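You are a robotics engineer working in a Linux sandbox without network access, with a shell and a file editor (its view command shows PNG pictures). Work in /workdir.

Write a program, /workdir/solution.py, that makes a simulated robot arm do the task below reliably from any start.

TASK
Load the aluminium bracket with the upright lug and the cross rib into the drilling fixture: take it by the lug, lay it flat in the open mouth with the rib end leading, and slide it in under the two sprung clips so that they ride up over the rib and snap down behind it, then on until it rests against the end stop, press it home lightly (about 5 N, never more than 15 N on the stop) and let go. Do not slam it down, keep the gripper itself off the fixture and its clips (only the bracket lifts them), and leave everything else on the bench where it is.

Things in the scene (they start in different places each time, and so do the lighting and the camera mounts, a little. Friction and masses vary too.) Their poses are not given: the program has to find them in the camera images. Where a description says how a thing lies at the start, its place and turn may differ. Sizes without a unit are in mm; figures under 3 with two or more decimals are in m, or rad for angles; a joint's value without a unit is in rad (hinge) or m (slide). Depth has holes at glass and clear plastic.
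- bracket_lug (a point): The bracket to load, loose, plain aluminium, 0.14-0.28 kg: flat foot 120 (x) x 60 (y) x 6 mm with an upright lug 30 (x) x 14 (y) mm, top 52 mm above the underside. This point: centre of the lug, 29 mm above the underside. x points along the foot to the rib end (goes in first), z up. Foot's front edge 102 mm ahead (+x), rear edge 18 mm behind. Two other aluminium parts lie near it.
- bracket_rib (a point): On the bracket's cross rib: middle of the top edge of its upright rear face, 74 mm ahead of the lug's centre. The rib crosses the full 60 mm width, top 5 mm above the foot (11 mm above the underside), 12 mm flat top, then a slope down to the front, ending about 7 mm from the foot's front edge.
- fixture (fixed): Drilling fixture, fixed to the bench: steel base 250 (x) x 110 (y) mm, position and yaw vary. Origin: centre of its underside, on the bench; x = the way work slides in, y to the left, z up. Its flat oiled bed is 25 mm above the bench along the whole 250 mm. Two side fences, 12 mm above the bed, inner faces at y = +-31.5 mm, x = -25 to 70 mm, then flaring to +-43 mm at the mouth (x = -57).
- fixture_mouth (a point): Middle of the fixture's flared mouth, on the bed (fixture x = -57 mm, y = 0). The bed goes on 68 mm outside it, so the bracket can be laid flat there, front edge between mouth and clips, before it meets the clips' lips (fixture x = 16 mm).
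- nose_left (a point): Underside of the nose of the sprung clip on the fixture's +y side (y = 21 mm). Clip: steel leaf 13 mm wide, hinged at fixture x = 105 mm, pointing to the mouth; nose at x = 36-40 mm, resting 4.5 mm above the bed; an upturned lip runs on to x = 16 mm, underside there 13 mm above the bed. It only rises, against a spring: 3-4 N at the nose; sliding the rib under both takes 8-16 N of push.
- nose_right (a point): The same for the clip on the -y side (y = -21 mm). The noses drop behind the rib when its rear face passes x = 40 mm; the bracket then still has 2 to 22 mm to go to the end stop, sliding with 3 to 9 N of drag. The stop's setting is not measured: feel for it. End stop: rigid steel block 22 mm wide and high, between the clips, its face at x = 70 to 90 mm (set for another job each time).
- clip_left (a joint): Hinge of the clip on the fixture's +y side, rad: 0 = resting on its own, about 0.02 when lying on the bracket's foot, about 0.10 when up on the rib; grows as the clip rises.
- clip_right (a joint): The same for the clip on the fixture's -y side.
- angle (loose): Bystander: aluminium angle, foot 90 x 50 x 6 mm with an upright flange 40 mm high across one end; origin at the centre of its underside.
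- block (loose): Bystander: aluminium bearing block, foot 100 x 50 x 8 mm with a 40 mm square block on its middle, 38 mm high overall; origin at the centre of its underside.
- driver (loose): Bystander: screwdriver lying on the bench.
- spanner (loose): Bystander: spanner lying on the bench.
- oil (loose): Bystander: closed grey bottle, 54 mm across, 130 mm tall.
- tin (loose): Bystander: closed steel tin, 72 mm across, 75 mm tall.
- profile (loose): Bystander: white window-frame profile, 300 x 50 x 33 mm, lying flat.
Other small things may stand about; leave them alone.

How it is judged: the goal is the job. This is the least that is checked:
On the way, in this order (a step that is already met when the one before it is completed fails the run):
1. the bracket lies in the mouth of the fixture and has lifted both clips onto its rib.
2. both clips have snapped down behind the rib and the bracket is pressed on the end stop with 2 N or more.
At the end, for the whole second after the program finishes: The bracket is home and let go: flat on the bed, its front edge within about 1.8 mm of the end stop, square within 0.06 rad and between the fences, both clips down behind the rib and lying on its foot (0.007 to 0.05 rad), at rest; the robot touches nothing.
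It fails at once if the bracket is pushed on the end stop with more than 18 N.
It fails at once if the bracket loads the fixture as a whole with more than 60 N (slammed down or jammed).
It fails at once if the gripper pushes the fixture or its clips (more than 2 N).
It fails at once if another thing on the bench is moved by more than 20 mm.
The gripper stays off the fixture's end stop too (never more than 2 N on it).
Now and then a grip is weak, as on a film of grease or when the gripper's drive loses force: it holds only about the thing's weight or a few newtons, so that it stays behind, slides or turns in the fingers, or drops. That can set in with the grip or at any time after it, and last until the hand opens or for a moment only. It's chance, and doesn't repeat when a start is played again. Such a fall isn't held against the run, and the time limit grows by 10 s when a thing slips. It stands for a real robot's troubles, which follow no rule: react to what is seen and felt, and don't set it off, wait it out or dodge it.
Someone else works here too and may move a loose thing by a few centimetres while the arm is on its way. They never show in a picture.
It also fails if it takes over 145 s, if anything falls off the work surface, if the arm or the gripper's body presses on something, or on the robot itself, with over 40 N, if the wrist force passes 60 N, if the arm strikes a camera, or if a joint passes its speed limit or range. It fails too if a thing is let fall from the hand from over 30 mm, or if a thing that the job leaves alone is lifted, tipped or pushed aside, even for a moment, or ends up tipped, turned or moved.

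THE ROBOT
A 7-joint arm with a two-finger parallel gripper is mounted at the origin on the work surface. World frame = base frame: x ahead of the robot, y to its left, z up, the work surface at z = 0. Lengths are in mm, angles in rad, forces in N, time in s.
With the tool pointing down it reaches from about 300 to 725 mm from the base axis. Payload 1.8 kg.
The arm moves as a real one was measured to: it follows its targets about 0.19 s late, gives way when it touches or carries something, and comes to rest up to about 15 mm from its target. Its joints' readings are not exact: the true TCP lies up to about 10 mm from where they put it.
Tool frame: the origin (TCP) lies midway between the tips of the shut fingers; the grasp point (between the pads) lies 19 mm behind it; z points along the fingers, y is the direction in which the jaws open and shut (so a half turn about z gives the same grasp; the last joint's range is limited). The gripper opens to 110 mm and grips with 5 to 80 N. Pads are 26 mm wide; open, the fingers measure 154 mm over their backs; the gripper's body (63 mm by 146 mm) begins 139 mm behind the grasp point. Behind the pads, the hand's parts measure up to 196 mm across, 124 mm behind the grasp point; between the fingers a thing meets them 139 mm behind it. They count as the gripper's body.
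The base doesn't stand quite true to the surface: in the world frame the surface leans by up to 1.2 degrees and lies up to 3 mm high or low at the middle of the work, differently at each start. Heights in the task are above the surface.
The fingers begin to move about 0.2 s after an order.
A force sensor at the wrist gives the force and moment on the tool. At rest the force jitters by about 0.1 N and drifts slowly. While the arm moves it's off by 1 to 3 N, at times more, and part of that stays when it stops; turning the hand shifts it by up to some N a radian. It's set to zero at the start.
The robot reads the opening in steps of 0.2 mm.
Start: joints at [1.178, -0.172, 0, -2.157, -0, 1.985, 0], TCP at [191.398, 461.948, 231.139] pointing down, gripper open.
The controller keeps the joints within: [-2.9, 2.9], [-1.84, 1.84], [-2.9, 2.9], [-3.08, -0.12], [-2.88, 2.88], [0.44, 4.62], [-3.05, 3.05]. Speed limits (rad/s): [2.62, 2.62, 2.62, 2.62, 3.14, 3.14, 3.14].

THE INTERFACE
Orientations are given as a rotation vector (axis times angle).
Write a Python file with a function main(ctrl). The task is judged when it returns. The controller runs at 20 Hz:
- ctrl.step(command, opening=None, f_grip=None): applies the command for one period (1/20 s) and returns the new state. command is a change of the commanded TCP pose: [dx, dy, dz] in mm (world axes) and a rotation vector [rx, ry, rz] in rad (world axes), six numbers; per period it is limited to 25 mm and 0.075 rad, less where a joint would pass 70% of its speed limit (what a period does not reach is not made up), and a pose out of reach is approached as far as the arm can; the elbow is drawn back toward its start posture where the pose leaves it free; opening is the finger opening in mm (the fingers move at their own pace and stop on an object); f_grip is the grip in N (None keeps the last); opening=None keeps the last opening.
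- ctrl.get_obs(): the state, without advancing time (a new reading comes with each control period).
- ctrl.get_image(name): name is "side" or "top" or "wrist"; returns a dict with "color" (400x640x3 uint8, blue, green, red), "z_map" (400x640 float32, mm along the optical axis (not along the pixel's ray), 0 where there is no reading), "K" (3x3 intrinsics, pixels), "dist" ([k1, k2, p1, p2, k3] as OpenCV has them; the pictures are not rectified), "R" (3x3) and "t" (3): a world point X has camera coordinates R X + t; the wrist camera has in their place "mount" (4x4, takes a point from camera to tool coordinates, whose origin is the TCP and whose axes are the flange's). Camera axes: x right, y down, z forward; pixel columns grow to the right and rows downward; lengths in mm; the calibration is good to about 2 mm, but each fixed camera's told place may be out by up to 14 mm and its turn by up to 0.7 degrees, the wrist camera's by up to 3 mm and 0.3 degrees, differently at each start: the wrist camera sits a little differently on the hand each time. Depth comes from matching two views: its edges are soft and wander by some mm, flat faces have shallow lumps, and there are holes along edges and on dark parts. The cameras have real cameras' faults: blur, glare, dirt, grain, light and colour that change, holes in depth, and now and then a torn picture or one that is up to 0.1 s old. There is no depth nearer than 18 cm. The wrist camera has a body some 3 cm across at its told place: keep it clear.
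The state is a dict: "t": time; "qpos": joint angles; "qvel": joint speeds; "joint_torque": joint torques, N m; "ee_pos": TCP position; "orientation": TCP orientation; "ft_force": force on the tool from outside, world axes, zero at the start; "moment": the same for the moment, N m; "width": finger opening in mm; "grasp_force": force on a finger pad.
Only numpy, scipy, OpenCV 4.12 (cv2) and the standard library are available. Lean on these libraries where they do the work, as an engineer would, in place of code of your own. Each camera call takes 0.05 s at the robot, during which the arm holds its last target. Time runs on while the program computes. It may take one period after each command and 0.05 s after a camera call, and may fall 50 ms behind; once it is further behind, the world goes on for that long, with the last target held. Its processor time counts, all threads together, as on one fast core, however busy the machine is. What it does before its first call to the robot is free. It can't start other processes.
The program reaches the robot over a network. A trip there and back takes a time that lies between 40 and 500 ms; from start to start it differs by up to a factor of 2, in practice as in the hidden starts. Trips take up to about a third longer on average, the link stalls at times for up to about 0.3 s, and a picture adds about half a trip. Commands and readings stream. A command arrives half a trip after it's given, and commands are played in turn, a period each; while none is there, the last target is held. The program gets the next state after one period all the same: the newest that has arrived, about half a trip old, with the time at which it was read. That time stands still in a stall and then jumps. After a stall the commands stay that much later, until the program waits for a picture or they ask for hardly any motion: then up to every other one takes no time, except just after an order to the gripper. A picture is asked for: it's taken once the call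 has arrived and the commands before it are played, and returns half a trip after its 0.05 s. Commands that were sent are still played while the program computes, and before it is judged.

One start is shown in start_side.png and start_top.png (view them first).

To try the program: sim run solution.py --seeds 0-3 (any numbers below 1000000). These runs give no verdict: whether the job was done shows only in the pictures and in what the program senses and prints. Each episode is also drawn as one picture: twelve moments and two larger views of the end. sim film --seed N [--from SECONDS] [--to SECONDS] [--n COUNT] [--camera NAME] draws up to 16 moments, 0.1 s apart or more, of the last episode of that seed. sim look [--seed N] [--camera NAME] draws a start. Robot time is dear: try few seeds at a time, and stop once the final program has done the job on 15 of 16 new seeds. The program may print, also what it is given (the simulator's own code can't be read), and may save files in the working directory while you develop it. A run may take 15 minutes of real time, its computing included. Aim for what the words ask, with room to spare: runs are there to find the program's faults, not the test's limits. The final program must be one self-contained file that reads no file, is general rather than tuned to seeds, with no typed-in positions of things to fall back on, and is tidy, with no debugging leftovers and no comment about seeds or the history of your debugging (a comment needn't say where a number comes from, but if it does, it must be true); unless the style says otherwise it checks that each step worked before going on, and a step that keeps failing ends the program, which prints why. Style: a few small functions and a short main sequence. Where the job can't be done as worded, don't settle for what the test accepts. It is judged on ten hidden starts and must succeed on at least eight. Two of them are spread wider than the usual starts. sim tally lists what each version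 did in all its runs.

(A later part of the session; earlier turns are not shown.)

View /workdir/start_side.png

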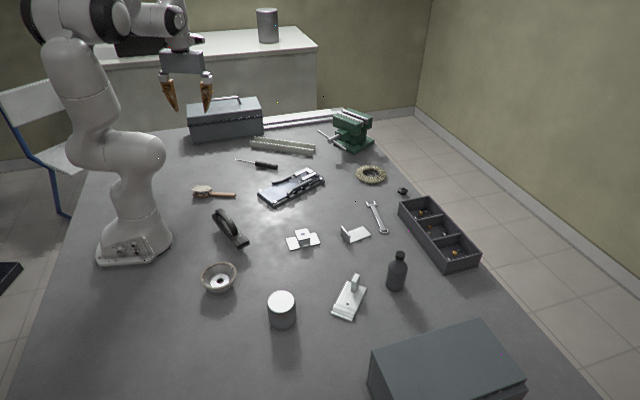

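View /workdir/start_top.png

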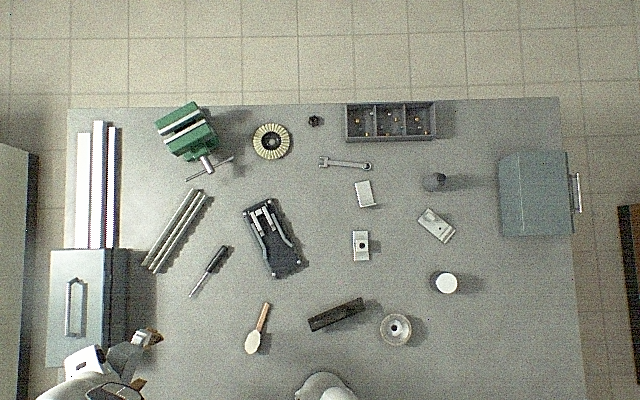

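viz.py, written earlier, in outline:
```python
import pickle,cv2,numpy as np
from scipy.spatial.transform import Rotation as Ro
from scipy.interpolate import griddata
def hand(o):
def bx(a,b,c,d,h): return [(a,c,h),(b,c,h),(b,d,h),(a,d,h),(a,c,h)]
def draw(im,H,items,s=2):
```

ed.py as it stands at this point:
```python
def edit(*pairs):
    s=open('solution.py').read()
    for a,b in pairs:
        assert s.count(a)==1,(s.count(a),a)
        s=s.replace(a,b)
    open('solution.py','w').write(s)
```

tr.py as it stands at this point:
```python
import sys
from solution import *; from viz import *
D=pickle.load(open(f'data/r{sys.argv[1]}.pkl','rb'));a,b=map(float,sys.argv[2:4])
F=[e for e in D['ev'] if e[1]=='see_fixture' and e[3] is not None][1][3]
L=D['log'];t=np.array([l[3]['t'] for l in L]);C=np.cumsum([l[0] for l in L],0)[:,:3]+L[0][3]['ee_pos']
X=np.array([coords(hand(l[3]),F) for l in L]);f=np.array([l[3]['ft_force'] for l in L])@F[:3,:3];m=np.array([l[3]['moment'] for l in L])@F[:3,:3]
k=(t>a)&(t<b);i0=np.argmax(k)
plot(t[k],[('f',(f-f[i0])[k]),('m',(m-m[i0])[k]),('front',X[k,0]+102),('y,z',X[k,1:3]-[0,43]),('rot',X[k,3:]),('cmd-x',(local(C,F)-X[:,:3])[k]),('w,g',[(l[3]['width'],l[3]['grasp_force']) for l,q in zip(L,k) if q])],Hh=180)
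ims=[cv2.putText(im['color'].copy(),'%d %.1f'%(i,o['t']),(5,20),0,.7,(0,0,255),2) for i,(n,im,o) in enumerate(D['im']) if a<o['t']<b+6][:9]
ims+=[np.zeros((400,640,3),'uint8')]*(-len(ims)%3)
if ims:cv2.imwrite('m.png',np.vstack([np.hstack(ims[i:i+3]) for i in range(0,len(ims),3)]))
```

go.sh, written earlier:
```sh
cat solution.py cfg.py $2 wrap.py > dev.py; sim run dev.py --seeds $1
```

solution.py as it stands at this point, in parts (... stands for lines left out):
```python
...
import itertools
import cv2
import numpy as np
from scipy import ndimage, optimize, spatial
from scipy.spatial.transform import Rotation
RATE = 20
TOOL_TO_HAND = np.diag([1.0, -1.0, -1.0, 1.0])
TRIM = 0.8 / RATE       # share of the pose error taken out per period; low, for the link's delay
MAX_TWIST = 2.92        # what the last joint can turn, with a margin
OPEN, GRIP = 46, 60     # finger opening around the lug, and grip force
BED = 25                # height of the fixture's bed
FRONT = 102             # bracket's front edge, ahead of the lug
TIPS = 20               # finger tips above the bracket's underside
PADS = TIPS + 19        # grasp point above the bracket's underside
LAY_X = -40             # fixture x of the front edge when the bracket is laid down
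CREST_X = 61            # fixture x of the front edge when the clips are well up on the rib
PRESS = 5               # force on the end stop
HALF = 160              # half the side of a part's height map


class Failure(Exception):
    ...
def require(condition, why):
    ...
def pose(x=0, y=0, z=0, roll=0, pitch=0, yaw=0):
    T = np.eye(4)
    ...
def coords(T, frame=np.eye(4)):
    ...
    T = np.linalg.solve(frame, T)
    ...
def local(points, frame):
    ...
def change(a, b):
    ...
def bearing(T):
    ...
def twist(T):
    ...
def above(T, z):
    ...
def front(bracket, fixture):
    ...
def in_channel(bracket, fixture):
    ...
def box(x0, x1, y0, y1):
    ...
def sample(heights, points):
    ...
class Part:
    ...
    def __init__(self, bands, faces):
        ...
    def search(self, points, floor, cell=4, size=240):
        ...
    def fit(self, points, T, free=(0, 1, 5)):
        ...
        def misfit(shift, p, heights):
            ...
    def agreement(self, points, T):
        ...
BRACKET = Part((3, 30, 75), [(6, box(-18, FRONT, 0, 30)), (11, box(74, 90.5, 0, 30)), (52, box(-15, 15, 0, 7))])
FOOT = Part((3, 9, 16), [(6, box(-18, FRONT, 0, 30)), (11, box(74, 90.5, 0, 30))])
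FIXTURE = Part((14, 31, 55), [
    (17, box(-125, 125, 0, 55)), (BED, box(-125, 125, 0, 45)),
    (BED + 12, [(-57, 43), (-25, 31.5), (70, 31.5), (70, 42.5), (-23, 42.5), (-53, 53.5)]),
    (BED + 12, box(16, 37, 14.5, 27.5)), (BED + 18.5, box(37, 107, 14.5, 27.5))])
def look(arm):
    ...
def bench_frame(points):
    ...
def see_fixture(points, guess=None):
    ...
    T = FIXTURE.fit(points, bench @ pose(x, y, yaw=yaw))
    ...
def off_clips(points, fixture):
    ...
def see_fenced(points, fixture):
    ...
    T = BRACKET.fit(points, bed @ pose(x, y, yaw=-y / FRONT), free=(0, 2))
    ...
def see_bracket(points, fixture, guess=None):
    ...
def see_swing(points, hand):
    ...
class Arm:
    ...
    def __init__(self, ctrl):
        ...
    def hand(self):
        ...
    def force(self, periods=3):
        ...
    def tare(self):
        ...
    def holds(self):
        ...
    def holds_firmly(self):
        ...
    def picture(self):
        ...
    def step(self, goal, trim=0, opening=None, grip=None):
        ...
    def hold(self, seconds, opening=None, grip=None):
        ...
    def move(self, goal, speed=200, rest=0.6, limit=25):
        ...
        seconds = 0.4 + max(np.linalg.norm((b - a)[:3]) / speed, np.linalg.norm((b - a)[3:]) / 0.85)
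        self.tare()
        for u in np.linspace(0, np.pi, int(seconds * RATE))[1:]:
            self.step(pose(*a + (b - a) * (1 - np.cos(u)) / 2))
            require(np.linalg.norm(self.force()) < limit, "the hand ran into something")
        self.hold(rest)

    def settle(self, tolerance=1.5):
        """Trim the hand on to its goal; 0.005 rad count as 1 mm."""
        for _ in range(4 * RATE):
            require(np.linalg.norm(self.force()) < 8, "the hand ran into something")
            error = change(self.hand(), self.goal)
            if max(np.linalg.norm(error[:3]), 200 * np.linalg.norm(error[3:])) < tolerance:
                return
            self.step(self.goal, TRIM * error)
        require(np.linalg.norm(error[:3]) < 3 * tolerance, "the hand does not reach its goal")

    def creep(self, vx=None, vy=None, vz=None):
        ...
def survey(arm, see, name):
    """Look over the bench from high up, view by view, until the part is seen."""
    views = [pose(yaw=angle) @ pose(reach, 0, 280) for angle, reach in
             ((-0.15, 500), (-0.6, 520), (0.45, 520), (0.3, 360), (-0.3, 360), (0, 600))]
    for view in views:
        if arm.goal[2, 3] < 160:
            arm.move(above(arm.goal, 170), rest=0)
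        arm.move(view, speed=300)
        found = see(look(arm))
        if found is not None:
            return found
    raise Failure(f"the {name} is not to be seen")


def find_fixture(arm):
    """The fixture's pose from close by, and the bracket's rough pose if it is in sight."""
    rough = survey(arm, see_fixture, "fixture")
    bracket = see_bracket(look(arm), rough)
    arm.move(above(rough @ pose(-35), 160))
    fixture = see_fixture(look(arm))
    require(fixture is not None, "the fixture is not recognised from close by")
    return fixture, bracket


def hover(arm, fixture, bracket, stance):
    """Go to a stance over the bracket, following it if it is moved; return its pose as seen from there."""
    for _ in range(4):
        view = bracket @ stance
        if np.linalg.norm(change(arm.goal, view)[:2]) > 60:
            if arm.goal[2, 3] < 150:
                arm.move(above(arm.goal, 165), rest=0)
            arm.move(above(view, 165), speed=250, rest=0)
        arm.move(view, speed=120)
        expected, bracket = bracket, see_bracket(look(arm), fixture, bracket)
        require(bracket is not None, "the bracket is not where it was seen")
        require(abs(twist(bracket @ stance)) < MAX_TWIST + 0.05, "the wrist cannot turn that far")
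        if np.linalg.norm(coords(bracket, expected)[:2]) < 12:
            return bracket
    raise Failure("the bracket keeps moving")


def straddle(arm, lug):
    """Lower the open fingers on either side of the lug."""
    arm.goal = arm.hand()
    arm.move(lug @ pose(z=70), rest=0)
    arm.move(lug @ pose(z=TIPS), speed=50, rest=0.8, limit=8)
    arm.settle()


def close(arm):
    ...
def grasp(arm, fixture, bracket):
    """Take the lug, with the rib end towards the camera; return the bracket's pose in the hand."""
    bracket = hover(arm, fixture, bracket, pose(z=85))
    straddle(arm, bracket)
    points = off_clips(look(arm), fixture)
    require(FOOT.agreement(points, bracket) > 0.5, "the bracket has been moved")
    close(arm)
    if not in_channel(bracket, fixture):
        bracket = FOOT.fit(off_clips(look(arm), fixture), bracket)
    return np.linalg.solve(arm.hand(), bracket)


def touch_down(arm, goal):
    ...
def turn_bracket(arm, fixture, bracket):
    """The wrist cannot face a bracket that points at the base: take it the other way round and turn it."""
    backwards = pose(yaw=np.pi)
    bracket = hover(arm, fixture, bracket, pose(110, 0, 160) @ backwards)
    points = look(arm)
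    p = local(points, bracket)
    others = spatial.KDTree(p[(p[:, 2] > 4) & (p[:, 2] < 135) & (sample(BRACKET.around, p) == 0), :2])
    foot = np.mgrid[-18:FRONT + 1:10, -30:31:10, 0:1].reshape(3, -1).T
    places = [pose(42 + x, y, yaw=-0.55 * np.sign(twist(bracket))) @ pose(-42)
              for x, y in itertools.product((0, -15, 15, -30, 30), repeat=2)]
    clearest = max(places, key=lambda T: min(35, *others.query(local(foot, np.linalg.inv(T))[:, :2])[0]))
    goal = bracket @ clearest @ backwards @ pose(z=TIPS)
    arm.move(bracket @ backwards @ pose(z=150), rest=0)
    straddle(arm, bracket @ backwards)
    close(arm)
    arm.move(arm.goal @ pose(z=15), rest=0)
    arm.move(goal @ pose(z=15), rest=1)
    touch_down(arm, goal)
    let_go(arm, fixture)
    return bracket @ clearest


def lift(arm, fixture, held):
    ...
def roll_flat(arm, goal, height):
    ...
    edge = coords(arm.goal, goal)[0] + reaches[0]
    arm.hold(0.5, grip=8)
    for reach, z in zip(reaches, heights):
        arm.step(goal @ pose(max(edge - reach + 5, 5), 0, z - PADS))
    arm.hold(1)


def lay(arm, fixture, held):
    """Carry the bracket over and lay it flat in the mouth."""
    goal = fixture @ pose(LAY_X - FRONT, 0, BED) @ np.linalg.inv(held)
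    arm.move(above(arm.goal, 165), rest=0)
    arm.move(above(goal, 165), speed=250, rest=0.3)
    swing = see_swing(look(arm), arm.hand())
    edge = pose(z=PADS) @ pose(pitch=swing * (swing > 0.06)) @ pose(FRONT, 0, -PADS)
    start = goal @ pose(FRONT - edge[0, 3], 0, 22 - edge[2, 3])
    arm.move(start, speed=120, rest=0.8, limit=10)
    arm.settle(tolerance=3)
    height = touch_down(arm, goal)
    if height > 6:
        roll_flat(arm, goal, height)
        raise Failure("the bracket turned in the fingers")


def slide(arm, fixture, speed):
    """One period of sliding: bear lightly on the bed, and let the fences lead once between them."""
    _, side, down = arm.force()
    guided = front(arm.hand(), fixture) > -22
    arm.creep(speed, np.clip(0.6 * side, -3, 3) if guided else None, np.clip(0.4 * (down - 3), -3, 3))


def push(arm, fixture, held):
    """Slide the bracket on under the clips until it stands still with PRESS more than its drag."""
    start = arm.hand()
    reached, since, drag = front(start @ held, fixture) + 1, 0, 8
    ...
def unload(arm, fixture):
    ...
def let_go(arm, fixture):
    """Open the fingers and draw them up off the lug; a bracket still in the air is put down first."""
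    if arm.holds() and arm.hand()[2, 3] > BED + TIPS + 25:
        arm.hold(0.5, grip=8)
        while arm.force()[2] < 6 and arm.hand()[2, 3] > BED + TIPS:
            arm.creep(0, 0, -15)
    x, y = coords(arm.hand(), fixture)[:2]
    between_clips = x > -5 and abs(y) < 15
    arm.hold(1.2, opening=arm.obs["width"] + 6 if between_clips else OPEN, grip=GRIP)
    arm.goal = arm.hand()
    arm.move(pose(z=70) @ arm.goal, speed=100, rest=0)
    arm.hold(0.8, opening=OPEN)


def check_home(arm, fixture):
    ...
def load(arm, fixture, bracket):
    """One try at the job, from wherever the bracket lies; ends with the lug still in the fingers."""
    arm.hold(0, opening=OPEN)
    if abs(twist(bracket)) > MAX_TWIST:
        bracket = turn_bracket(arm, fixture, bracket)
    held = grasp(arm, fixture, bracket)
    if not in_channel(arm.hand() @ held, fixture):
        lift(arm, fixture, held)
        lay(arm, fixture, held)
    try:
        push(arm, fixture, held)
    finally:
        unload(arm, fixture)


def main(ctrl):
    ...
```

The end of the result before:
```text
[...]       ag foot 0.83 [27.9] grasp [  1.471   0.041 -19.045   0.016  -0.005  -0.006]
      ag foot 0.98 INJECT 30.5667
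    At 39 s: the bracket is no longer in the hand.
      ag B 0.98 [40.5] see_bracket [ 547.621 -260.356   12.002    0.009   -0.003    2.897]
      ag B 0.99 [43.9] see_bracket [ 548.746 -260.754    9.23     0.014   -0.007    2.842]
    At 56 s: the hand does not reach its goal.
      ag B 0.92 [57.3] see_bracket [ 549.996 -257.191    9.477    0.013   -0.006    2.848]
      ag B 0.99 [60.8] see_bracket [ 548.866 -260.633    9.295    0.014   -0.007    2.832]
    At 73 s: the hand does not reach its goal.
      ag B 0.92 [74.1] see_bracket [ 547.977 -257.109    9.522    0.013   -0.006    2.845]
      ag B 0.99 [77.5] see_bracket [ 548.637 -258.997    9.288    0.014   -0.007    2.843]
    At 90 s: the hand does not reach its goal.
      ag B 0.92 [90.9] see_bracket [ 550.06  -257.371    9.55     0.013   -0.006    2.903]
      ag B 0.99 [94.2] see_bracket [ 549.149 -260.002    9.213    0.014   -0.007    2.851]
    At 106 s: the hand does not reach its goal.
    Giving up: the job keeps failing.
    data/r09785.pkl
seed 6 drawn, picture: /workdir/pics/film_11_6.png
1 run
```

```bash
cd /workdir; cat > t5.py <<'E'
import sys
from solution import *; from viz import *
D=pickle.load(open(f'data/r{sys.argv[1]}.pkl','rb'));a,b=map(float,sys.argv[2:4])
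K=[e for e in D['ev'] if e[1]=='see_bracket' and e[3] is not None and e[0]<b][-1][3]
C=hand(D['log'][0][3])
for i,(c,_,_,o) in enumerate(D['log']):
    C[:3,3]+=c[:3];C[:3,:3]=Ro.from_rotvec(c[3:]).as_matrix()@C[:3,:3]
    if a<o['t']<b and i%10==0: print('%.1f'%o['t'],coords(C,K),coords(hand(o),K),o['qpos'].round(2),o['ft_force'].round(1),round(o['width']))
E
python3 t5.py 34630 9 23; echo; python3 t5.py 09785 10 33
```

```text
9.5 [ 396.695 -231.419  159.563   -0.004    0.003   -2.424] [ 455.097 -273.762  156.447   -0.024    0.005   -2.248] [ 0.29  0.2  -0.04 -1.9  -0.01  2.08  0.39] [ 2.3 -1.  -0.1] 110
10.0 [ 278.713 -135.297  161.695   -0.004    0.002   -2.719] [ 423.58  -260.66   155.31    -0.029    0.006   -2.321] [ 0.25  0.2  -0.05 -1.9  -0.01  2.08  0.41] [2.9 0.1 0.2] 46
10.5 [163.984 -41.825 163.768  -0.005   0.001  -3.005] [ 312.756 -173.157  156.882   -0.039    0.01    -2.578] [ 0.12  0.12 -0.15 -1.99 -0.01  2.1   0.43] [ 2.5 -0.1  0.6] 46
11.0 [111.072   1.284 164.724  -0.005   0.     -3.138] [198.804 -64.724 160.179  -0.033   0.004  -2.88 ] [-0.06  0.11 -0.26 -2.01  0.    2.1   0.44] [ 2.7 -2.4  0.4] 46
11.5 [110.607   1.673 162.767   0.006  -0.002  -3.139] [123.612   3.039 163.991  -0.018  -0.011  -3.086] [-0.21  0.15 -0.29 -1.95  0.03  2.1   0.46] [ 2.  -2.3 -0.4] 46
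12.0 [110.607   1.673 162.767   0.006  -0.002  -3.139] [111.509   7.775 161.132  -0.016  -0.012  -3.116] [-0.26  0.18 -0.26 -1.92  0.03  2.1   0.47] [ 2.8 -2.3  0.1] 46
14.2 [ 64.907   0.982 157.492   0.003  -0.001  -3.14 ] [112.819   6.337 159.645  -0.008  -0.005  -3.12 ] [-0.32  0.18 -0.19 -1.92  0.03  2.1   0.47] [ 2.4 -2.6  0. ] 46
14.7 [  0.      0.    150.      0.      0.      3.142] [100.962   6.725 161.228  -0.005  -0.014  -3.129] [-0.34  0.2  -0.18 -1.9   0.03  2.1   0.47] [ 1.9 -1.3  0.6] 46
15.2 [-39.847  -2.958 111.44    0.002   0.008   3.138] [ 19.081  10.957 152.38   -0.018  -0.024   3.131] [-0.44  0.42 -0.16 -1.59  0.05  2.03  0.43] [ 2.6 -2.7  0.1] 46
15.7 [-93.891  -6.969  59.142   0.004   0.018   3.134] [-10.372   4.843 136.712  -0.02   -0.017   3.131] [-0.48  0.54 -0.13 -1.44  0.05  1.99  0.42] [ 2.5 -2.6  0.6] 46
16.2 [-94.472  -7.012  48.508   0.004   0.018   3.134] [-69.383   5.723  74.202  -0.029   0.01    3.123] [-0.56  0.85 -0.09 -1.07  0.05  1.9   0.4 ] [ 2.7 -3.2 -0.3] 46
16.7 [-94.472  -7.012  21.079   0.004   0.018   3.134] [-91.91   -1.848  54.12   -0.019   0.011   3.124] [-0.59  1.02 -0.07 -0.83  0.05  1.83  0.4 ] [ 1.3 -2.4  1.6] 46
17.2 [-94.472  -7.012   8.579   0.004   0.018   3.134] [-86.824  -2.227  34.25   -0.017   0.031   3.123] [-0.59  1.04 -0.06 -0.83  0.05  1.84  0.4 ] [ 2.7 -2.5  1.3] 46
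17.7 [-94.472  -7.012   8.579   0.004   0.018   3.134] [-87.216  -5.321  11.039  -0.01    0.033   3.124] [-0.6   1.08 -0.05 -0.83  0.05  1.87  0.4 ] [ 1.6 -2.5  0.3] 46
18.2 [-80.522  -6.002  10.209   0.005   0.012   3.137] [-87.138  -6.613   9.818  -0.004   0.035   3.123] [-0.6   1.08 -0.04 -0.83  0.05  1.88  0.4 ] [ 1.8 -2.8 -0.2] 46
18.7 [-45.682  -3.149  14.322   0.006  -0.002  -3.139] [-89.013  -8.866   8.344   0.004   0.029   3.123] [-0.61  1.08 -0.04 -0.84  0.05  1.89  0.4 ] [ 1.8 -2.9  0.7] 46
19.2 [-11.557   1.217  20.685   0.     -0.007  -3.133] [-71.694 -11.533   4.836   0.019   0.007   3.131] [-0.6   0.93 -0.02 -1.11  0.04  2.05  0.4 ] [ 2.2 -2.8  0.2] 46
19.7 [10.33   5.391 25.509 -0.007 -0.01  -3.132] [-33.109  -7.785  11.23    0.015   0.007  -3.134] [-0.58  0.77 -0.01 -1.38  0.04  2.15  0.4 ] [ 2.5 -1.7 -0.1] 46
20.2 [17.537  7.388 27.727 -0.012 -0.013 -3.137] [-1.975 -1.657 17.964  0.007  0.009 -3.124] [-0.57  0.67 -0.01 -1.54  0.03  2.21  0.41] [ 2.4 -2.8 -0.1] 46
20.7 [15.114  7.233 27.795 -0.013 -0.017  3.139] [13.172  2.361 21.701  0.001  0.009 -3.127] [-0.56  0.62 -0.01 -1.62  0.02  2.23  0.42] [ 2.3 -2.9  0.2] 46
21.1 [ 9.149  6.024 26.844 -0.013 -0.02   3.135] [15.364  3.396 22.771 -0.001  0.006 -3.134] [-0.56  0.61 -0.01 -1.64  0.02  2.24  0.43] [ 2.8 -3.   0.3] 46
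21.6 [ 3.179  4.664 25.697 -0.012 -0.021  3.132] [14.487  3.348 22.971 -0.001  0.003 -3.139] [-0.56  0.61 -0.01 -1.64  0.02  2.24  0.43] [ 2.8 -2.5  0.1] 46
22.2 [-0.257  3.865 24.973 -0.012 -0.022  3.132] [13.915  3.225 23.164 -0.001  0.002 -3.141] [-0.56  0.61 -0.01 -1.64  0.01  2.24  0.44] [ 2.9 -2.3 -0.1] 46
22.7 [-0.257  3.865 24.973 -0.012 -0.022  3.132] [10.632  1.677 25.674  0.001 -0.004 -3.141] [-0.56  0.61 -0.01 -1.63  0.01  2.24  0.44] [ 2.3 -2.3 -0. ] 46

10.5 [  13.909 -105.925  154.709    0.001    0.014    1.421] [  22.362 -168.062  148.867   -0.013    0.002    2.294] [-0.    0.03 -0.15 -2.12 -0.02  2.13  0.93] [ 0.1 -3.9  0.2] 46
11.0 [  8.688 -59.443 154.959  -0.007   0.013   0.838] [  21.047 -119.814  148.557   -0.013   -0.005    1.697] [-0.07  0.03 -0.17 -2.12 -0.02  2.13  1.44] [-1.8 -5.9  0.4] 46
11.5 [  4.481 -21.977 155.16   -0.012   0.008   0.368] [ 18.486 -72.714 152.534  -0.     -0.006   1.093] [-0.14  0.03 -0.18 -2.11 -0.02  2.13  1.96] [-4.  -4.5  1.7] 46
12.0 [  1.881   1.171 155.285  -0.014   0.004   0.077] [ 13.072 -32.235 152.198   0.005  -0.001   0.57 ] [-0.2   0.06 -0.2  -2.08 -0.01  2.13  2.4 ] [-4.3 -4.2  0.7] 46
12.5 [  1.214   7.088 154.79   -0.014   0.003   0.003] [  7.918  -3.275 151.866   0.006   0.006   0.2  ] [-0.25  0.08 -0.2  -2.04 -0.    2.13  2.72] [-3.5 -2.1  0.1] 46
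13.0 [  1.076   6.436 108.802  -0.008   0.001   0.003] [  6.022   9.48  151.763   0.005   0.006   0.036] [-0.27  0.1  -0.2  -2.03  0.    2.13  2.86] [-3.9 -2.1  0. ] 46
13.5 [ 1.007  6.113 85.996 -0.006 -0.001  0.003] [  7.93    9.326 135.048   0.003  -0.013   0.025] [-0.27  0.13 -0.2  -2.03  0.01  2.14  2.87] [-4.4 -2.2  1.1] 46
14.0 [ 1.007  6.113 85.996 -0.006 -0.001  0.003] [ 7.083  9.099 85.129  0.008 -0.026  0.025] [-0.28  0.2  -0.19 -2.06  0.01  2.24  2.87] [-4.1 -2.1 -1. ] 46
15.3 [-5.411 -3.181 71.921 -0.014  0.024 -0.022] [ 6.419  9.287 83.897  0.007 -0.025  0.024] [-0.29  0.21 -0.18 -2.06  0.01  2.24  2.87] [-4.1 -1.9  0.6] 46
15.8 [-5.411 -3.181 54.26  -0.014  0.024 -0.022] [ 0.082  1.811 76.707  0.001 -0.001  0.006] [-0.29  0.21 -0.17 -2.08  0.03  2.29  2.89] [-3.6 -2.2 -0.1] 46
16.4 [-5.411 -3.181 27.939 -0.014  0.024 -0.022] [-0.475 -0.503 66.051 -0.     0.004 -0.   ] [-0.29  0.22 -0.17 -2.09  0.03  2.32  2.89] [-4.3 -1.7  0.7] 46
16.9 [-5.411 -3.181 22.09  -0.014  0.024 -0.022] [ 0.11  -0.77  38.273  0.     0.002 -0.006] [-0.29  0.27 -0.16 -2.11  0.04  2.38  2.89] [-3.5 -1.3  0.9] 46
17.4 [-5.411 -3.181 22.09  -0.014  0.024 -0.022] [-0.123 -0.648 22.399  0.001  0.001 -0.009] [-0.3   0.3  -0.16 -2.12  0.05  2.41  2.89] [-4.1 -1.5 -0.2] 46
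17.9 [-5.331 -3.001 21.437 -0.014  0.024 -0.019] [-0.318 -0.729 22.309  0.     0.002 -0.009] [-0.3   0.3  -0.16 -2.12  0.05  2.41  2.89] [-4.1 -1.7  0.1] 46
18.4 [-5.193 -2.675 20.524 -0.014  0.023 -0.015] [-0.367 -0.919 22.242 -0.     0.002 -0.009] [-0.3   0.3  -0.15 -2.12  0.05  2.41  2.89] [-3.9 -1.7  0.6] 46
18.9 [-5.05  -2.278 19.647 -0.014  0.022 -0.012] [-0.343 -1.076 22.134 -0.002  0.002 -0.009] [-0.31  0.3  -0.15 -2.12  0.05  2.41  2.89] [-4.1 -1.7  0.5] 46
19.4 [-4.933 -1.819 18.887 -0.013  0.022 -0.008] [-0.224 -1.225 21.422 -0.003  0.001 -0.01 ] [-0.31  0.3  -0.14 -2.12  0.05  2.41  2.89] [-3.7 -1.8  0.4] 46
19.9 [-4.859 -1.293 18.489 -0.011  0.021 -0.004] [-0.161 -1.423 20.512 -0.004  0.001 -0.01 ] [-0.32  0.3  -0.14 -2.12  0.05  2.41  2.89] [-3.8 -1.8  0.7] 46
20.4 [-4.801 -0.686 18.42  -0.01   0.021  0.   ] [-0.158 -1.659 19.828 -0.005  0.001 -0.01 ] [-0.32  0.3  -0.14 -2.12  0.05  2.42  2.89] [-3.9 -1.6  0.8] 46
20.9 [-4.726  0.023 18.552 -0.007  0.02   0.004] [-0.224 -1.912 19.536 -0.006  0.001 -0.01 ] [-0.32  0.3  -0.13 -2.12  0.05  2.42  2.89] [-3.9 -2.   0.5] 46
21.4 [-4.616  0.84  18.751 -0.005  0.02   0.009] [-0.328 -2.193 19.459 -0.007  0.002 -0.01 ] [-0.33  0.3  -0.13 -2.12  0.05  2.42  2.89] [-4.1 -1.9  0.4] 46
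22.8 [-4.574  1.107 18.815 -0.004  0.02   0.01 ] [-0.445 -2.426 19.374 -0.009  0.002 -0.007] [-0.33  0.3  -0.12 -2.12  0.05  2.42  2.89] [-4.1 -1.8  0.4] 46
23.3 [-4.574  1.107 18.815 -0.004  0.02   0.01 ] [-0.705 -2.317 19.409 -0.009  0.003 -0.007] [-0.34  0.3  -0.12 -2.12  0.05  2.42  2.89] [-3.6 -1.   1.1] 12
23.8 [-4.574  1.107 18.815 -0.004  0.02   0.01 ] [-0.841 -2.375 19.324 -0.01   0.003 -0.007] [-0.34  0.3  -0.12 -2.12  0.05  2.42  2.89] [-4.3 -2.2  0.8] 14
24.3 [-4.574  1.107 18.815 -0.004  0.02   0.01 ] [-0.849 -2.388 19.281 -0.011  0.004 -0.007] [-0.34  0.3  -0.11 -2.12  0.05  2.42  2.89] [-4.4 -2.2  1.1] 14
24.8 [-4.574  1.107 18.815 -0.004  0.02   0.01 ] [-0.863 -2.425 19.222 -0.012  0.004 -0.008] [-0.35  0.3  -0.11 -2.12  0.05  2.42  2.89] [-4.4 -2.5  1.1] 14
25.3 [-4.574  1.107 18.815 -0.004  0.02   0.01 ] [-1.033 -3.329 19.154 -0.013  0.004 -0.007] [-0.35  0.3  -0.11 -2.12  0.05  2.42  2.89] [-3.9 -2.1  0.5] 46
25.8 [-4.574  1.107 18.815 -0.004  0.02   0.01 ] [-1.044 -3.461 19.112 -0.014  0.004 -0.007] [-0.35  0.3  -0.1  -2.12  0.05  2.42  2.89] [-3.8 -2.   0.6] 46
26.3 [-4.574  1.107 18.815 -0.004  0.02   0.01 ] [-1.182 -3.431 19.109 -0.014  0.005 -0.007] [-0.35  0.3  -0.1  -2.12  0.05  2.42  2.89] [-4.2 -2.   2.4] 11
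26.8 [-4.574  1.107 18.815 -0.004  0.02   0.01 ] [-1.195 -3.441 19.083 -0.015  0.005 -0.007] [-0.36  0.3  -0.1  -2.12  0.05  2.42  2.89] [-4.6 -1.5  3.1] 11
28.2 [-4.574  1.107 27.61  -0.004  0.02   0.01 ] [-1.259 -3.418 19.051 -0.016  0.005 -0.008] [-0.36  0.3  -0.1  -2.12  0.05  2.42  2.89] [-4.8 -1.9  4.1] 11
28.7 [-4.574  1.107 38.815 -0.004  0.02   0.01 ] [-1.299 -3.41  19.12  -0.016  0.005 -0.008] [-0.36  0.3  -0.1  -2.12  0.05  2.42  2.89] [-4.6 -1.8  2. ] 11
30.0 [-4.534  1.298 52.314 -0.005  0.02   0.01 ] [-5.864 -3.761 27.583 -0.015  0.02  -0.007] [-0.36  0.29 -0.09 -2.12  0.05  2.42  2.89] [-4.  -1.3 -1.7] 11
30.5 [ -4.267   2.55  140.713  -0.016   0.022   0.01 ] [-5.917 -3.737 27.756 -0.015  0.02  -0.007] [-0.36  0.29 -0.09 -2.12  0.05  2.42  2.89] [-4.  -1.7 -1.8] 11
31.0 [ -3.045   0.693 154.238  -0.018   0.023   0.038] [-8.015 -3.704 91.474 -0.027  0.02  -0.007] [-0.37  0.2  -0.09 -2.06  0.04  2.27  2.89] [-3.8 -2.5 -1.8] 11
31.5 [  6.169 -15.27  154.436  -0.017   0.026   0.258] [ -6.718  -3.404 148.022  -0.034   0.03   -0.006] [-0.37  0.11 -0.09 -2.02  0.04  2.15  2.88] [-4.2 -2.  -0.2] 4
32.0 [ 23.353 -45.041 154.806  -0.013   0.031   0.668] [ -6.982 -12.226 147.776  -0.032   0.031   0.127] [-0.37  0.11 -0.08 -2.02  0.04  2.15  2.77] [-4.3 -2.5  0. ] 0
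32.5 [ 46.185 -84.599 155.297  -0.006   0.034   1.214] [  5.337 -36.75  148.18   -0.032   0.035   0.463] [-0.38  0.07 -0.04 -2.07  0.04  2.15  2.47] [-3.7 -2.6  0.8] 0
33.0 [  71.583 -128.601  155.844    0.003    0.033    1.821] [ 27.898 -70.717 149.21   -0.026   0.042   0.958] [-0.37  0.01  0.01 -2.15  0.04  2.15  2.02] [-2.9 -3.9 -0. ] 0
```

```bash
cd /workdir; python3 - <<'E'
from ed import edit
edit(
('''    arm.goal = arm.hand()
    arm.move(lug @ pose(z=70), rest=0)
''','''    arm.move(lug @ pose(z=70), rest=0)
'''),
('''[:2]) < 12:
''','''[:2]) < 12:
            arm.anchor()
'''),
('''    arm.goal = arm.hand()
    arm.move(pose(z=70)''','''    arm.anchor()
    arm.move(pose(z=70)'''),
('''    def settle(self, tolerance=1.5):
''','''    def anchor(self):
        """Wait for the hand to rest, and plan on from where it really is."""
        for _ in range(2 * RATE):
            if np.abs(self.obs["qvel"]).max() > 0.04:
                self.step(self.goal)
        self.goal = self.hand()

    def settle(self, tolerance=2.5):
'''),
("arm.settle(tolerance=3)","arm.settle()"),
('''    return np.linalg.solve(arm.hand(), bracket)
''','''    x, y, z, _, pitch, yaw = coords(bracket, arm.hand())
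    return pose(x, y, z, 0, pitch, yaw)  # the pads take out the roll
'''),
)
E
t(){ (cat inj.py; echo "$2") > i.py; echo "=== $2"; sh go.sh $1 i.py; }
t 4 "_inject(lambda s:s.goal[2,3]>140,7)"
t 5 "MAX_TWIST=2.5;_inject(lambda s:_fr(s)>66 and s.force()[0]<-7.5,8)"
```

```text
=== _inject(lambda s:s.goal[2,3]>140,7)
seed 4: ran (83.54 s, 2.37 s of it while the program computed)
  peaks (forces smoothed over 0.04 s; joint_speed as a share of its limit): {'wrist_N': 9.8, 'joint_speed': 0.29}
  printed:
      ag F 0.94 [3.9] see_fixture [630.619  28.14    2.981  -0.016  -0.002  -0.294]
      ag B 0.96 [4.8] see_bracket [ 574.252 -380.82     9.256    0.015   -0.004   -3.072]
      ag F 0.94 [7.7] see_fixture [630.746  31.788   4.817  -0.013  -0.003  -0.289]
      ag B 0.98 [13.6] see_bracket [ 577.487 -377.099    7.425    0.021   -0.008   -3.1  ]
      ag foot 0.81 [20.5] grasp [ -0.475   0.067 -20.681  -0.      0.     -0.001]
      ag foot 0.98 INJECT 22.825
    [27.7] see_swing 0.0
    [38.1] touch_down 0.45
    [38.1] unload None
    At 41 s: the grip gave way during the push.
      ag B 0.0   ag B 0.0   ag foot 0.05   ag B 0.98 [42.8] see_bracket [495.003  71.338  30.137  -0.011  -0.003  -0.289]
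      ag B 0.98 [44.5] see_bracket [494.667  71.244  30.143  -0.011  -0.003  -0.29 ]
      ag foot 0.82 [50.9] grasp [ -0.222   0.711 -20.612   0.      0.001   0.001]
    [75.6] push None
    [78.2] unload None
      ag F 0.52 [82.0] see_fixture [630.859  32.417   5.121  -0.013  -0.003  -0.29 ]
      ag B 0.98 The bracket is home.
    data/r50570.pkl
seed 4 drawn, picture: /workdir/pics/film_12_4.png
1 run
=== MAX_TWIST=2.5;_inject(lambda s:_fr(s)>66 and s.force()[0]<-7.5,8)
seed 5: ran (90.02 s, 1.59 s of it while the program computed)
  peaks (forces smoothed over 0.04 s; joint_speed as a share of its limit): {'wrist_N': 8.69, 'joint_speed': 0.5}
  printed:
      ag F 0.92 [4.0] see_fixture [623.117 151.684   5.448   0.004  -0.009  -0.146]
      ag B 0.97 [5.2] see_bracket [ 588.078 -382.804    3.289   -0.011    0.002    2.099]
      ag F 0.95 [8.8] see_fixture [617.87  159.001   8.582   0.008  -0.015  -0.141]
      ag B 1.0 [12.8] see_bracket [ 588.645 -383.236    0.271   -0.005   -0.       2.101]
    [28.5] touch_down -1.71
    [31.7] turn_bracket [ 561.212 -409.512    0.082   -0.004   -0.003    1.551]
      ag B 0.98 [37.2] see_bracket [ 560.587 -404.41    -1.458   -0.001    0.007    1.529]
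      ag foot 0.8 [44.7] grasp [  4.838  -0.296 -18.657   0.      0.001  -0.007]
      ag foot 0.98 [51.4] see_swing -0.04
    [61.0] touch_down 0.12
    [81.6] push None
    [84.3] unload None
      ag F 0.51 [88.4] see_fixture [617.333 160.207   8.721   0.012  -0.013  -0.142]
      ag B 0.98 The bracket is home.
    data/r34630.pkl
seed 5 drawn, picture: /workdir/pics/film_13_5.png
1 run
```

```bash
cd /workdir; python3 t5.py 34630 36 45; python3 tr.py 34630 54 88
```

View /workdir/p.png

```text
36.1 [-4.655 -4.269 86.094  0.019 -0.004  0.002] [ 2.342 -5.245 84.945  0.011 -0.014 -0.08 ] [-0.81  0.57  0.24 -1.54 -0.14  2.09 -1.99] [-0.1 -0.3  0.1] 46
37.5 [-2.632 -4.416 80.385  0.004 -0.007  0.005] [-4.276  0.295 81.52   0.03   0.007 -0.007] [-0.76  0.57  0.17 -1.54 -0.14  2.09 -2.06] [-0.5 -0.6 -0. ] 46
38.0 [-0.609 -4.564 70.562 -0.011 -0.011  0.009] [-3.982  0.246 81.384  0.029  0.005 -0.007] [-0.76  0.57  0.17 -1.54 -0.14  2.09 -2.07] [-0.2 -0.4  0.5] 46
38.5 [-0.609 -4.564 45.334 -0.011 -0.011  0.009] [-1.787 -1.719 72.437  0.01  -0.007 -0.   ] [-0.75  0.57  0.15 -1.57 -0.1   2.12 -2.1 ] [-0.1 -1.1  0. ] 46
39.0 [-0.609 -4.564 25.349 -0.011 -0.011  0.009] [-0.467 -0.575 58.258  0.008 -0.006  0.   ] [-0.72  0.58  0.12 -1.59 -0.09  2.16 -2.1 ] [-0.6 -0.1  0. ] 46
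39.5 [-0.609 -4.564 24.675 -0.011 -0.011  0.009] [-0.148 -0.178 30.649  0.009 -0.007  0.001] [-0.71  0.62  0.1  -1.6  -0.08  2.21 -2.11] [-0.6 -1.3  0.2] 46
40.0 [-0.6   -4.544 24.477 -0.011 -0.01   0.009] [-0.215 -0.541 24.911  0.009 -0.008  0.001] [-0.69  0.63  0.08 -1.6  -0.06  2.22 -2.12] [-0.3 -0.5  0.3] 46
40.5 [-0.522 -4.322 22.561 -0.015 -0.007  0.009] [-0.176 -0.548 24.64   0.009 -0.008  0.001] [-0.68  0.63  0.07 -1.6  -0.06  2.22 -2.12] [-0.7 -0.6  0.4] 46
41.0 [-0.355 -3.959 20.743 -0.018 -0.004  0.008] [-0.692 -1.376 23.9    0.006 -0.005  0.001] [-0.67  0.63  0.06 -1.61 -0.05  2.23 -2.12] [-0.6 -1.   0.5] 46
42.3 [-0.13  -3.51  19.794 -0.02  -0.003  0.008] [-0.641 -1.284 18.784  0.    -0.001  0.   ] [-0.66  0.63  0.04 -1.62 -0.04  2.25 -2.13] [-0.6 -0.5  0.3] 46
42.8 [-0.13  -3.51  19.794 -0.02  -0.003  0.008] [-0.695 -1.276 18.788  0.    -0.001  0.   ] [-0.66  0.63  0.04 -1.62 -0.04  2.25 -2.13] [-0.5 -0.4  0.3] 46
43.3 [-0.13  -3.51  19.794 -0.02  -0.003  0.008] [-0.778 -1.443 18.687 -0.001 -0.001  0.   ] [-0.66  0.63  0.04 -1.62 -0.04  2.25 -2.13] [-1.2 -0.3  1.5] 12
43.8 [-0.13  -3.51  19.794 -0.02  -0.003  0.008] [-0.766 -1.445 18.658 -0.001 -0.001  0.   ] [-0.65  0.63  0.04 -1.62 -0.03  2.25 -2.13] [-1.5 -0.2  2.8] 12
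```

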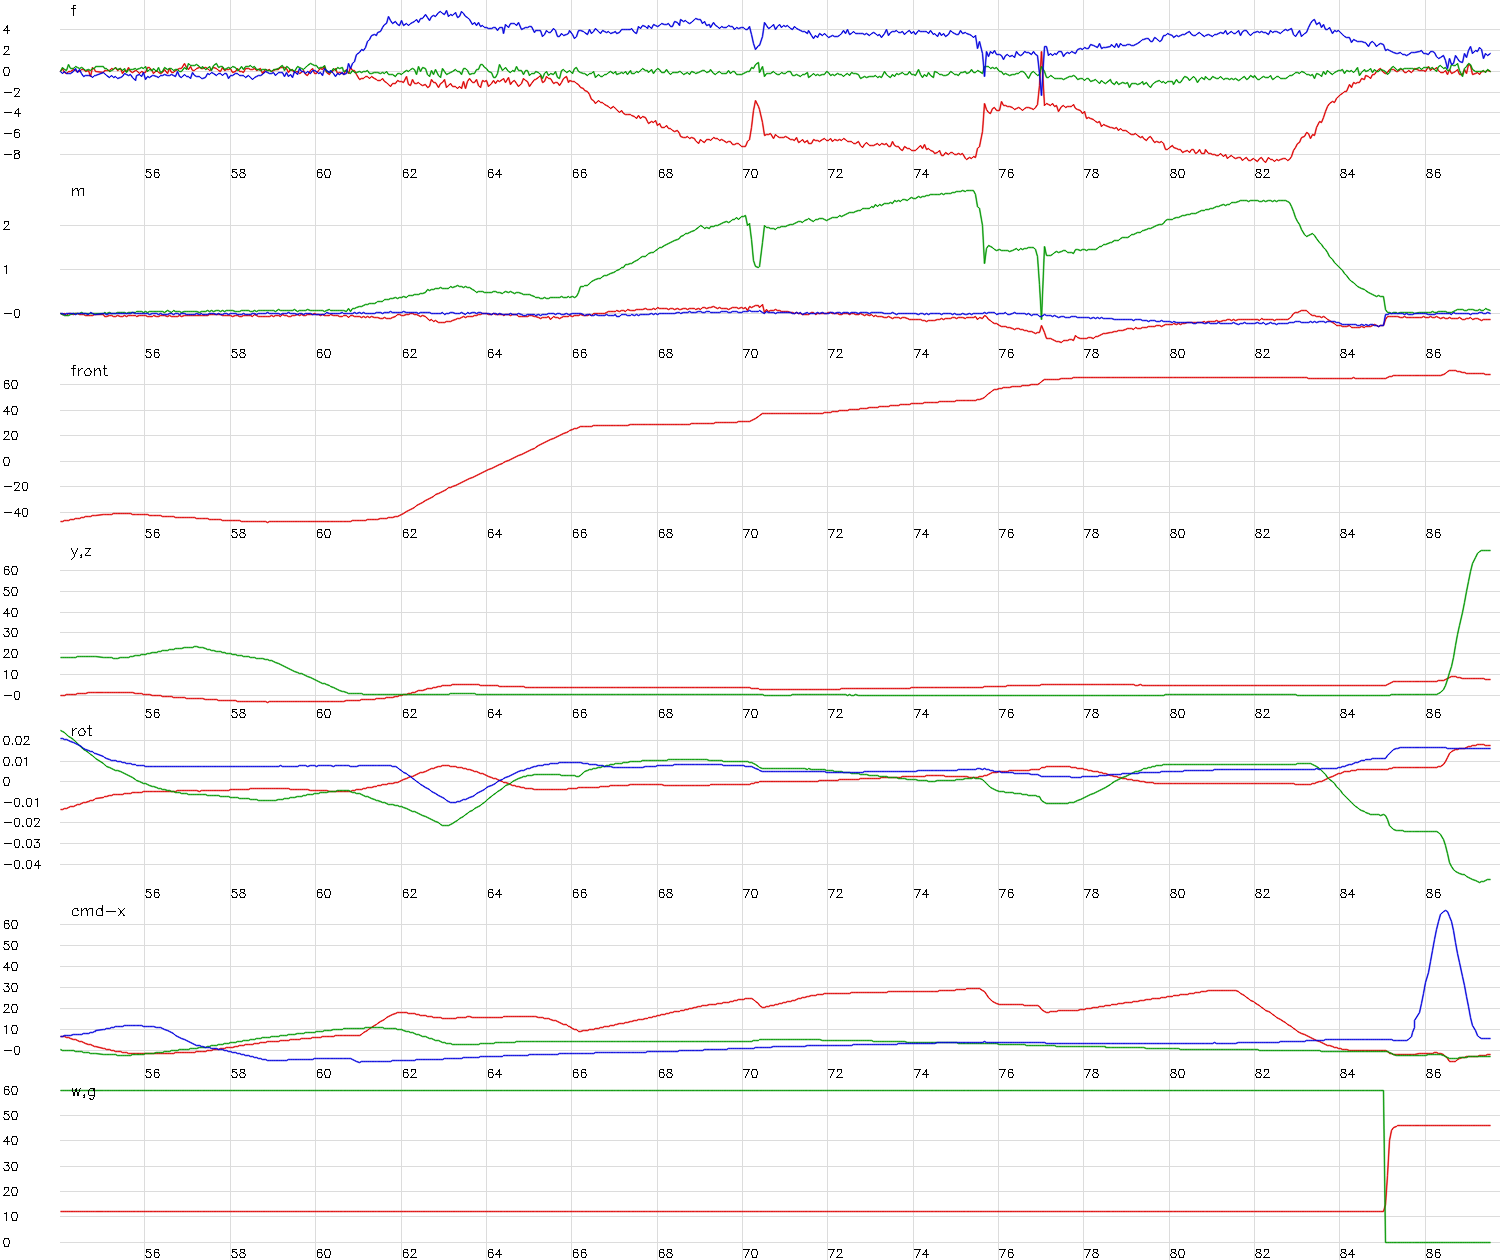

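```bash
cd /workdir; python3 - <<'E'
from ed import edit
s=open('solution.py').read()
old=s[s.index('def lay('):s.index('def slide(')]
edit((old,'''def lay(arm, fixture, held):
    """Carry the bracket over and lay it flat in the mouth; return the fixture's pose as seen from there."""
    laid = pose(LAY_X - FRONT, 0, BED) @ np.linalg.inv(held)
    arm.move(above(arm.goal, TRAVEL), rest=0)
    arm.move(above(fixture @ laid, TRAVEL), speed=250, rest=0.3)
    swing = see_swing(look(arm), arm.hand())
    edge = pose(z=PADS) @ pose(pitch=swing if swing > 0.06 else 0) @ pose(FRONT, 0, -PADS)
    poised = laid @ pose(FRONT - edge[0, 3], 0, 24 - edge[2, 3])
    arm.move(fixture @ poised, speed=120, limit=10)
    points = look(arm)
    beside = sample(BRACKET.around, local(points, arm.hand() @ held)) == 0
    fixture = FIXTURE.fit(points[beside], fixture, free=(0, 1, 2))
    arm.step(fixture @ poised)
    arm.settle()
    height = touch_down(arm, fixture @ laid)
    if height > 6:
        roll_flat(arm, fixture @ laid, height)
        raise Failure("the bracket did not come down flat")
    return fixture


'''),
("        lay(arm, fixture, held)","        fixture = lay(arm, fixture, held)"),
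("LAY_X = -40 ","TRAVEL = 165            # hand height that clears the things on the bench\nLAY_X = -40 "),
('''        if arm.goal[2, 3] < 160:
            arm.move(above(arm.goal, 170), rest=0)
''','''        arm.rise()
'''),
('''            if arm.goal[2, 3] < 150:
                arm.move(above(arm.goal, 165), rest=0)
            arm.move(above(view, 165)''','''            arm.rise()
            arm.move(above(view, TRAVEL)'''),
("    arm.move(above(arm.goal, TRAVEL), rest=0)\n","    arm.rise()\n"),
("pose(-35), 160)","pose(-35), TRAVEL)"),
("pose(110, 0, 160)","pose(110, 0, TRAVEL)"),("backwards @ pose(z=150)","backwards @ pose(z=TRAVEL)"),
('''    def anchor(self):''','''    def rise(self):
        if self.goal[2, 3] < TRAVEL - 10:
            self.move(above(self.goal, TRAVEL), rest=0)

    def anchor(self):'''),
)
E
sed -i "s/'push',/'push','lay',/" cfg.py
t(){ (cat inj.py; echo "$2") > i.py; echo "=== $2"; sh go.sh $1 i.py; }
t 7 "
_st=straddle;_g=grasp;_l=lift;_n=[0]
def grasp(a,f,b):
    _n[0]+=1
    if _n[0]>1: return _g(a,f,b)
    b=hover(a,f,b,pose(z=85));straddle(a,b);a.move(b@pose(z=PADS)@pose(pitch=-.6)@pose(z=-19));a.settle();close(a);return pose(z=-TIPS)
def lift(a,f,h):
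    if _n[0]>1: return _l(a,f,h)
    a.move(pose(z=100)@a.goal)
"
t 2 "_inject(lambda s:_fr(s)>72 and s.force()[0]<-7.5,5)"
```

```text
=== 
_st=straddle;_g=grasp;_l=lift;_n=[0]
def grasp(a,f,b):
    _n[0]+=1
    if _n[0]>1: return _g(a,f,b)
    b=hover(a,f,b,pose(z=85));straddle(a,b);a.move(b@pose(z=PADS)@pose(pitch=-.6)@pose(z=-19));a.settle();close(a);return pose(z=-TIPS)
def lift(a,f,h):
    if _n[0]>1: return _l(a,f,h)
    a.move(pose(z=100)@a.goal)

seed 7: ran (83.23 s, 2.48 s of it while the program computed)
  peaks (forces smoothed over 0.04 s; joint_speed as a share of its limit): {'wrist_N': 10.7, 'joint_speed': 0.68}
  printed:
      ag F 0.92 [4.0] see_fixture [563.867  93.066   6.029   0.004  -0.016  -0.17 ]
      ag B 0.96 [5.2] see_bracket [463.933 -84.127   3.978  -0.009  -0.014   0.704]
      ag F 0.94 [8.4] see_fixture [559.926  98.456   8.791   0.008  -0.019  -0.176]
      ag B 0.99 [12.3] see_bracket [464.005 -82.831   4.028  -0.012  -0.014   0.717]
    [21.1] grasp [  0.   0. -20.   0.   0.   0.]
    [26.2] see_swing 0.63
    [34.7] touch_down 51.33
    At 42 s: the bracket did not come down flat.
      ag B 0.05   ag B 0.04   ag foot 0.04   ag B 0.99 [43.9] see_bracket [427.134 120.765  31.808   0.012  -0.018  -0.143]
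      ag B 0.99 [45.9] see_bracket [426.943 120.973  31.777   0.011  -0.018  -0.146]
      ag foot 0.82 [51.8] grasp [ -0.728   1.544 -20.859   0.      0.     -0.003]
    [75.0] push None
    [77.6] unload None
      ag F 0.52 [81.7] see_fixture [559.616  98.841   8.937   0.011  -0.018  -0.177]
      ag B 0.98 The bracket is home.
    data/r91244.pkl
seed 7 drawn, picture: /workdir/pics/film_14_7.png
1 run
=== _inject(lambda s:_fr(s)>72 and s.force()[0]<-7.5,5)
seed 2: ran (137.05 s, 2.46 s of it while the program computed)
  peaks (forces smoothed over 0.04 s; joint_speed as a share of its limit): {'wrist_N': 14.05, 'joint_speed': 0.27}; upsets: ['bracket was moved 19 mm at 13.8 s']
  printed:
      ag F 0.92 [4.0] see_fixture [498.03  170.787   2.64    0.002  -0.014  -0.317]
      ag B 0.75   ag B 0.78   ag foot 0.65   ag B 0.03   ag B 0.0   ag foot 0.29 [5.4] see_bracket None
      ag F 0.95 [8.9] see_fixture [492.382 174.004   6.996   0.009  -0.017  -0.293]
      ag B 0.93 [11.9] see_bracket [ 389.322 -328.152    3.589    0.011   -0.009   -1.246]
      ag B 0.93 [15.9] see_bracket [ 408.014 -331.107   -0.834    0.003   -0.003   -1.225]
      ag B 0.99 [17.8] see_bracket [ 408.219 -331.758   -0.653    0.003   -0.004   -1.222]
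      ag foot 0.82 [27.6] grasp [ -0.633  -1.425 -17.93    0.     -0.003   0.005]
      ag foot 0.99 [33.9] see_swing -0.05
    [43.4] touch_down 0.07
    [43.4] lay [491.532 174.278   8.155   0.009  -0.017  -0.293]
    INJECT 64.525
    [67.7] unload None
    At 71 s: the grip gave way during the push.
      ag B 0.98 [71.5] see_bracket [472.098 179.912  31.494   0.009  -0.017  -0.293]
      ag B 0.98 [73.3] see_bracket [470.758 180.316  31.505   0.009  -0.017  -0.293]
      ag foot 0.75 [82.9] grasp [  0.377  -1.771 -19.895   0.     -0.001   0.002]
    [83.6] unload None
    At 87 s: the grip gave way during the push.
      ag B 0.98 [87.5] see_bracket [471.615 180.058  31.469   0.009  -0.017  -0.293]
      ag B 0.98 [89.2] see_bracket [473.669 179.437  31.565   0.009  -0.017  -0.293]
      ag foot 0.75 [95.7] grasp [ -0.069  -2.17  -20.221   0.      0.003  -0.003]
    [103.9] unload None
    At 107 s: the grip gave way during the push.
      ag B 0.98 [107.8] see_bracket [472.376 179.828  31.514   0.009  -0.017  -0.293]
      ag B 0.99 [109.5] see_bracket [472.541 179.778  31.517   0.009  -0.017  -0.293]
      ag foot 0.76 [116.2] grasp [  1.364  -2.502 -19.584   0.      0.002  -0.004]
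    [128.4] push None
    [131.5] unload None
      ag F 0.54 [135.4] see_fixture [492.004 174.514   6.747   0.012  -0.014  -0.292]
      ag B 0.99 The bracket is home.
    data/r62982.pkl
seed 2 drawn, picture: /workdir/pics/film_15_2.png
1 run
```

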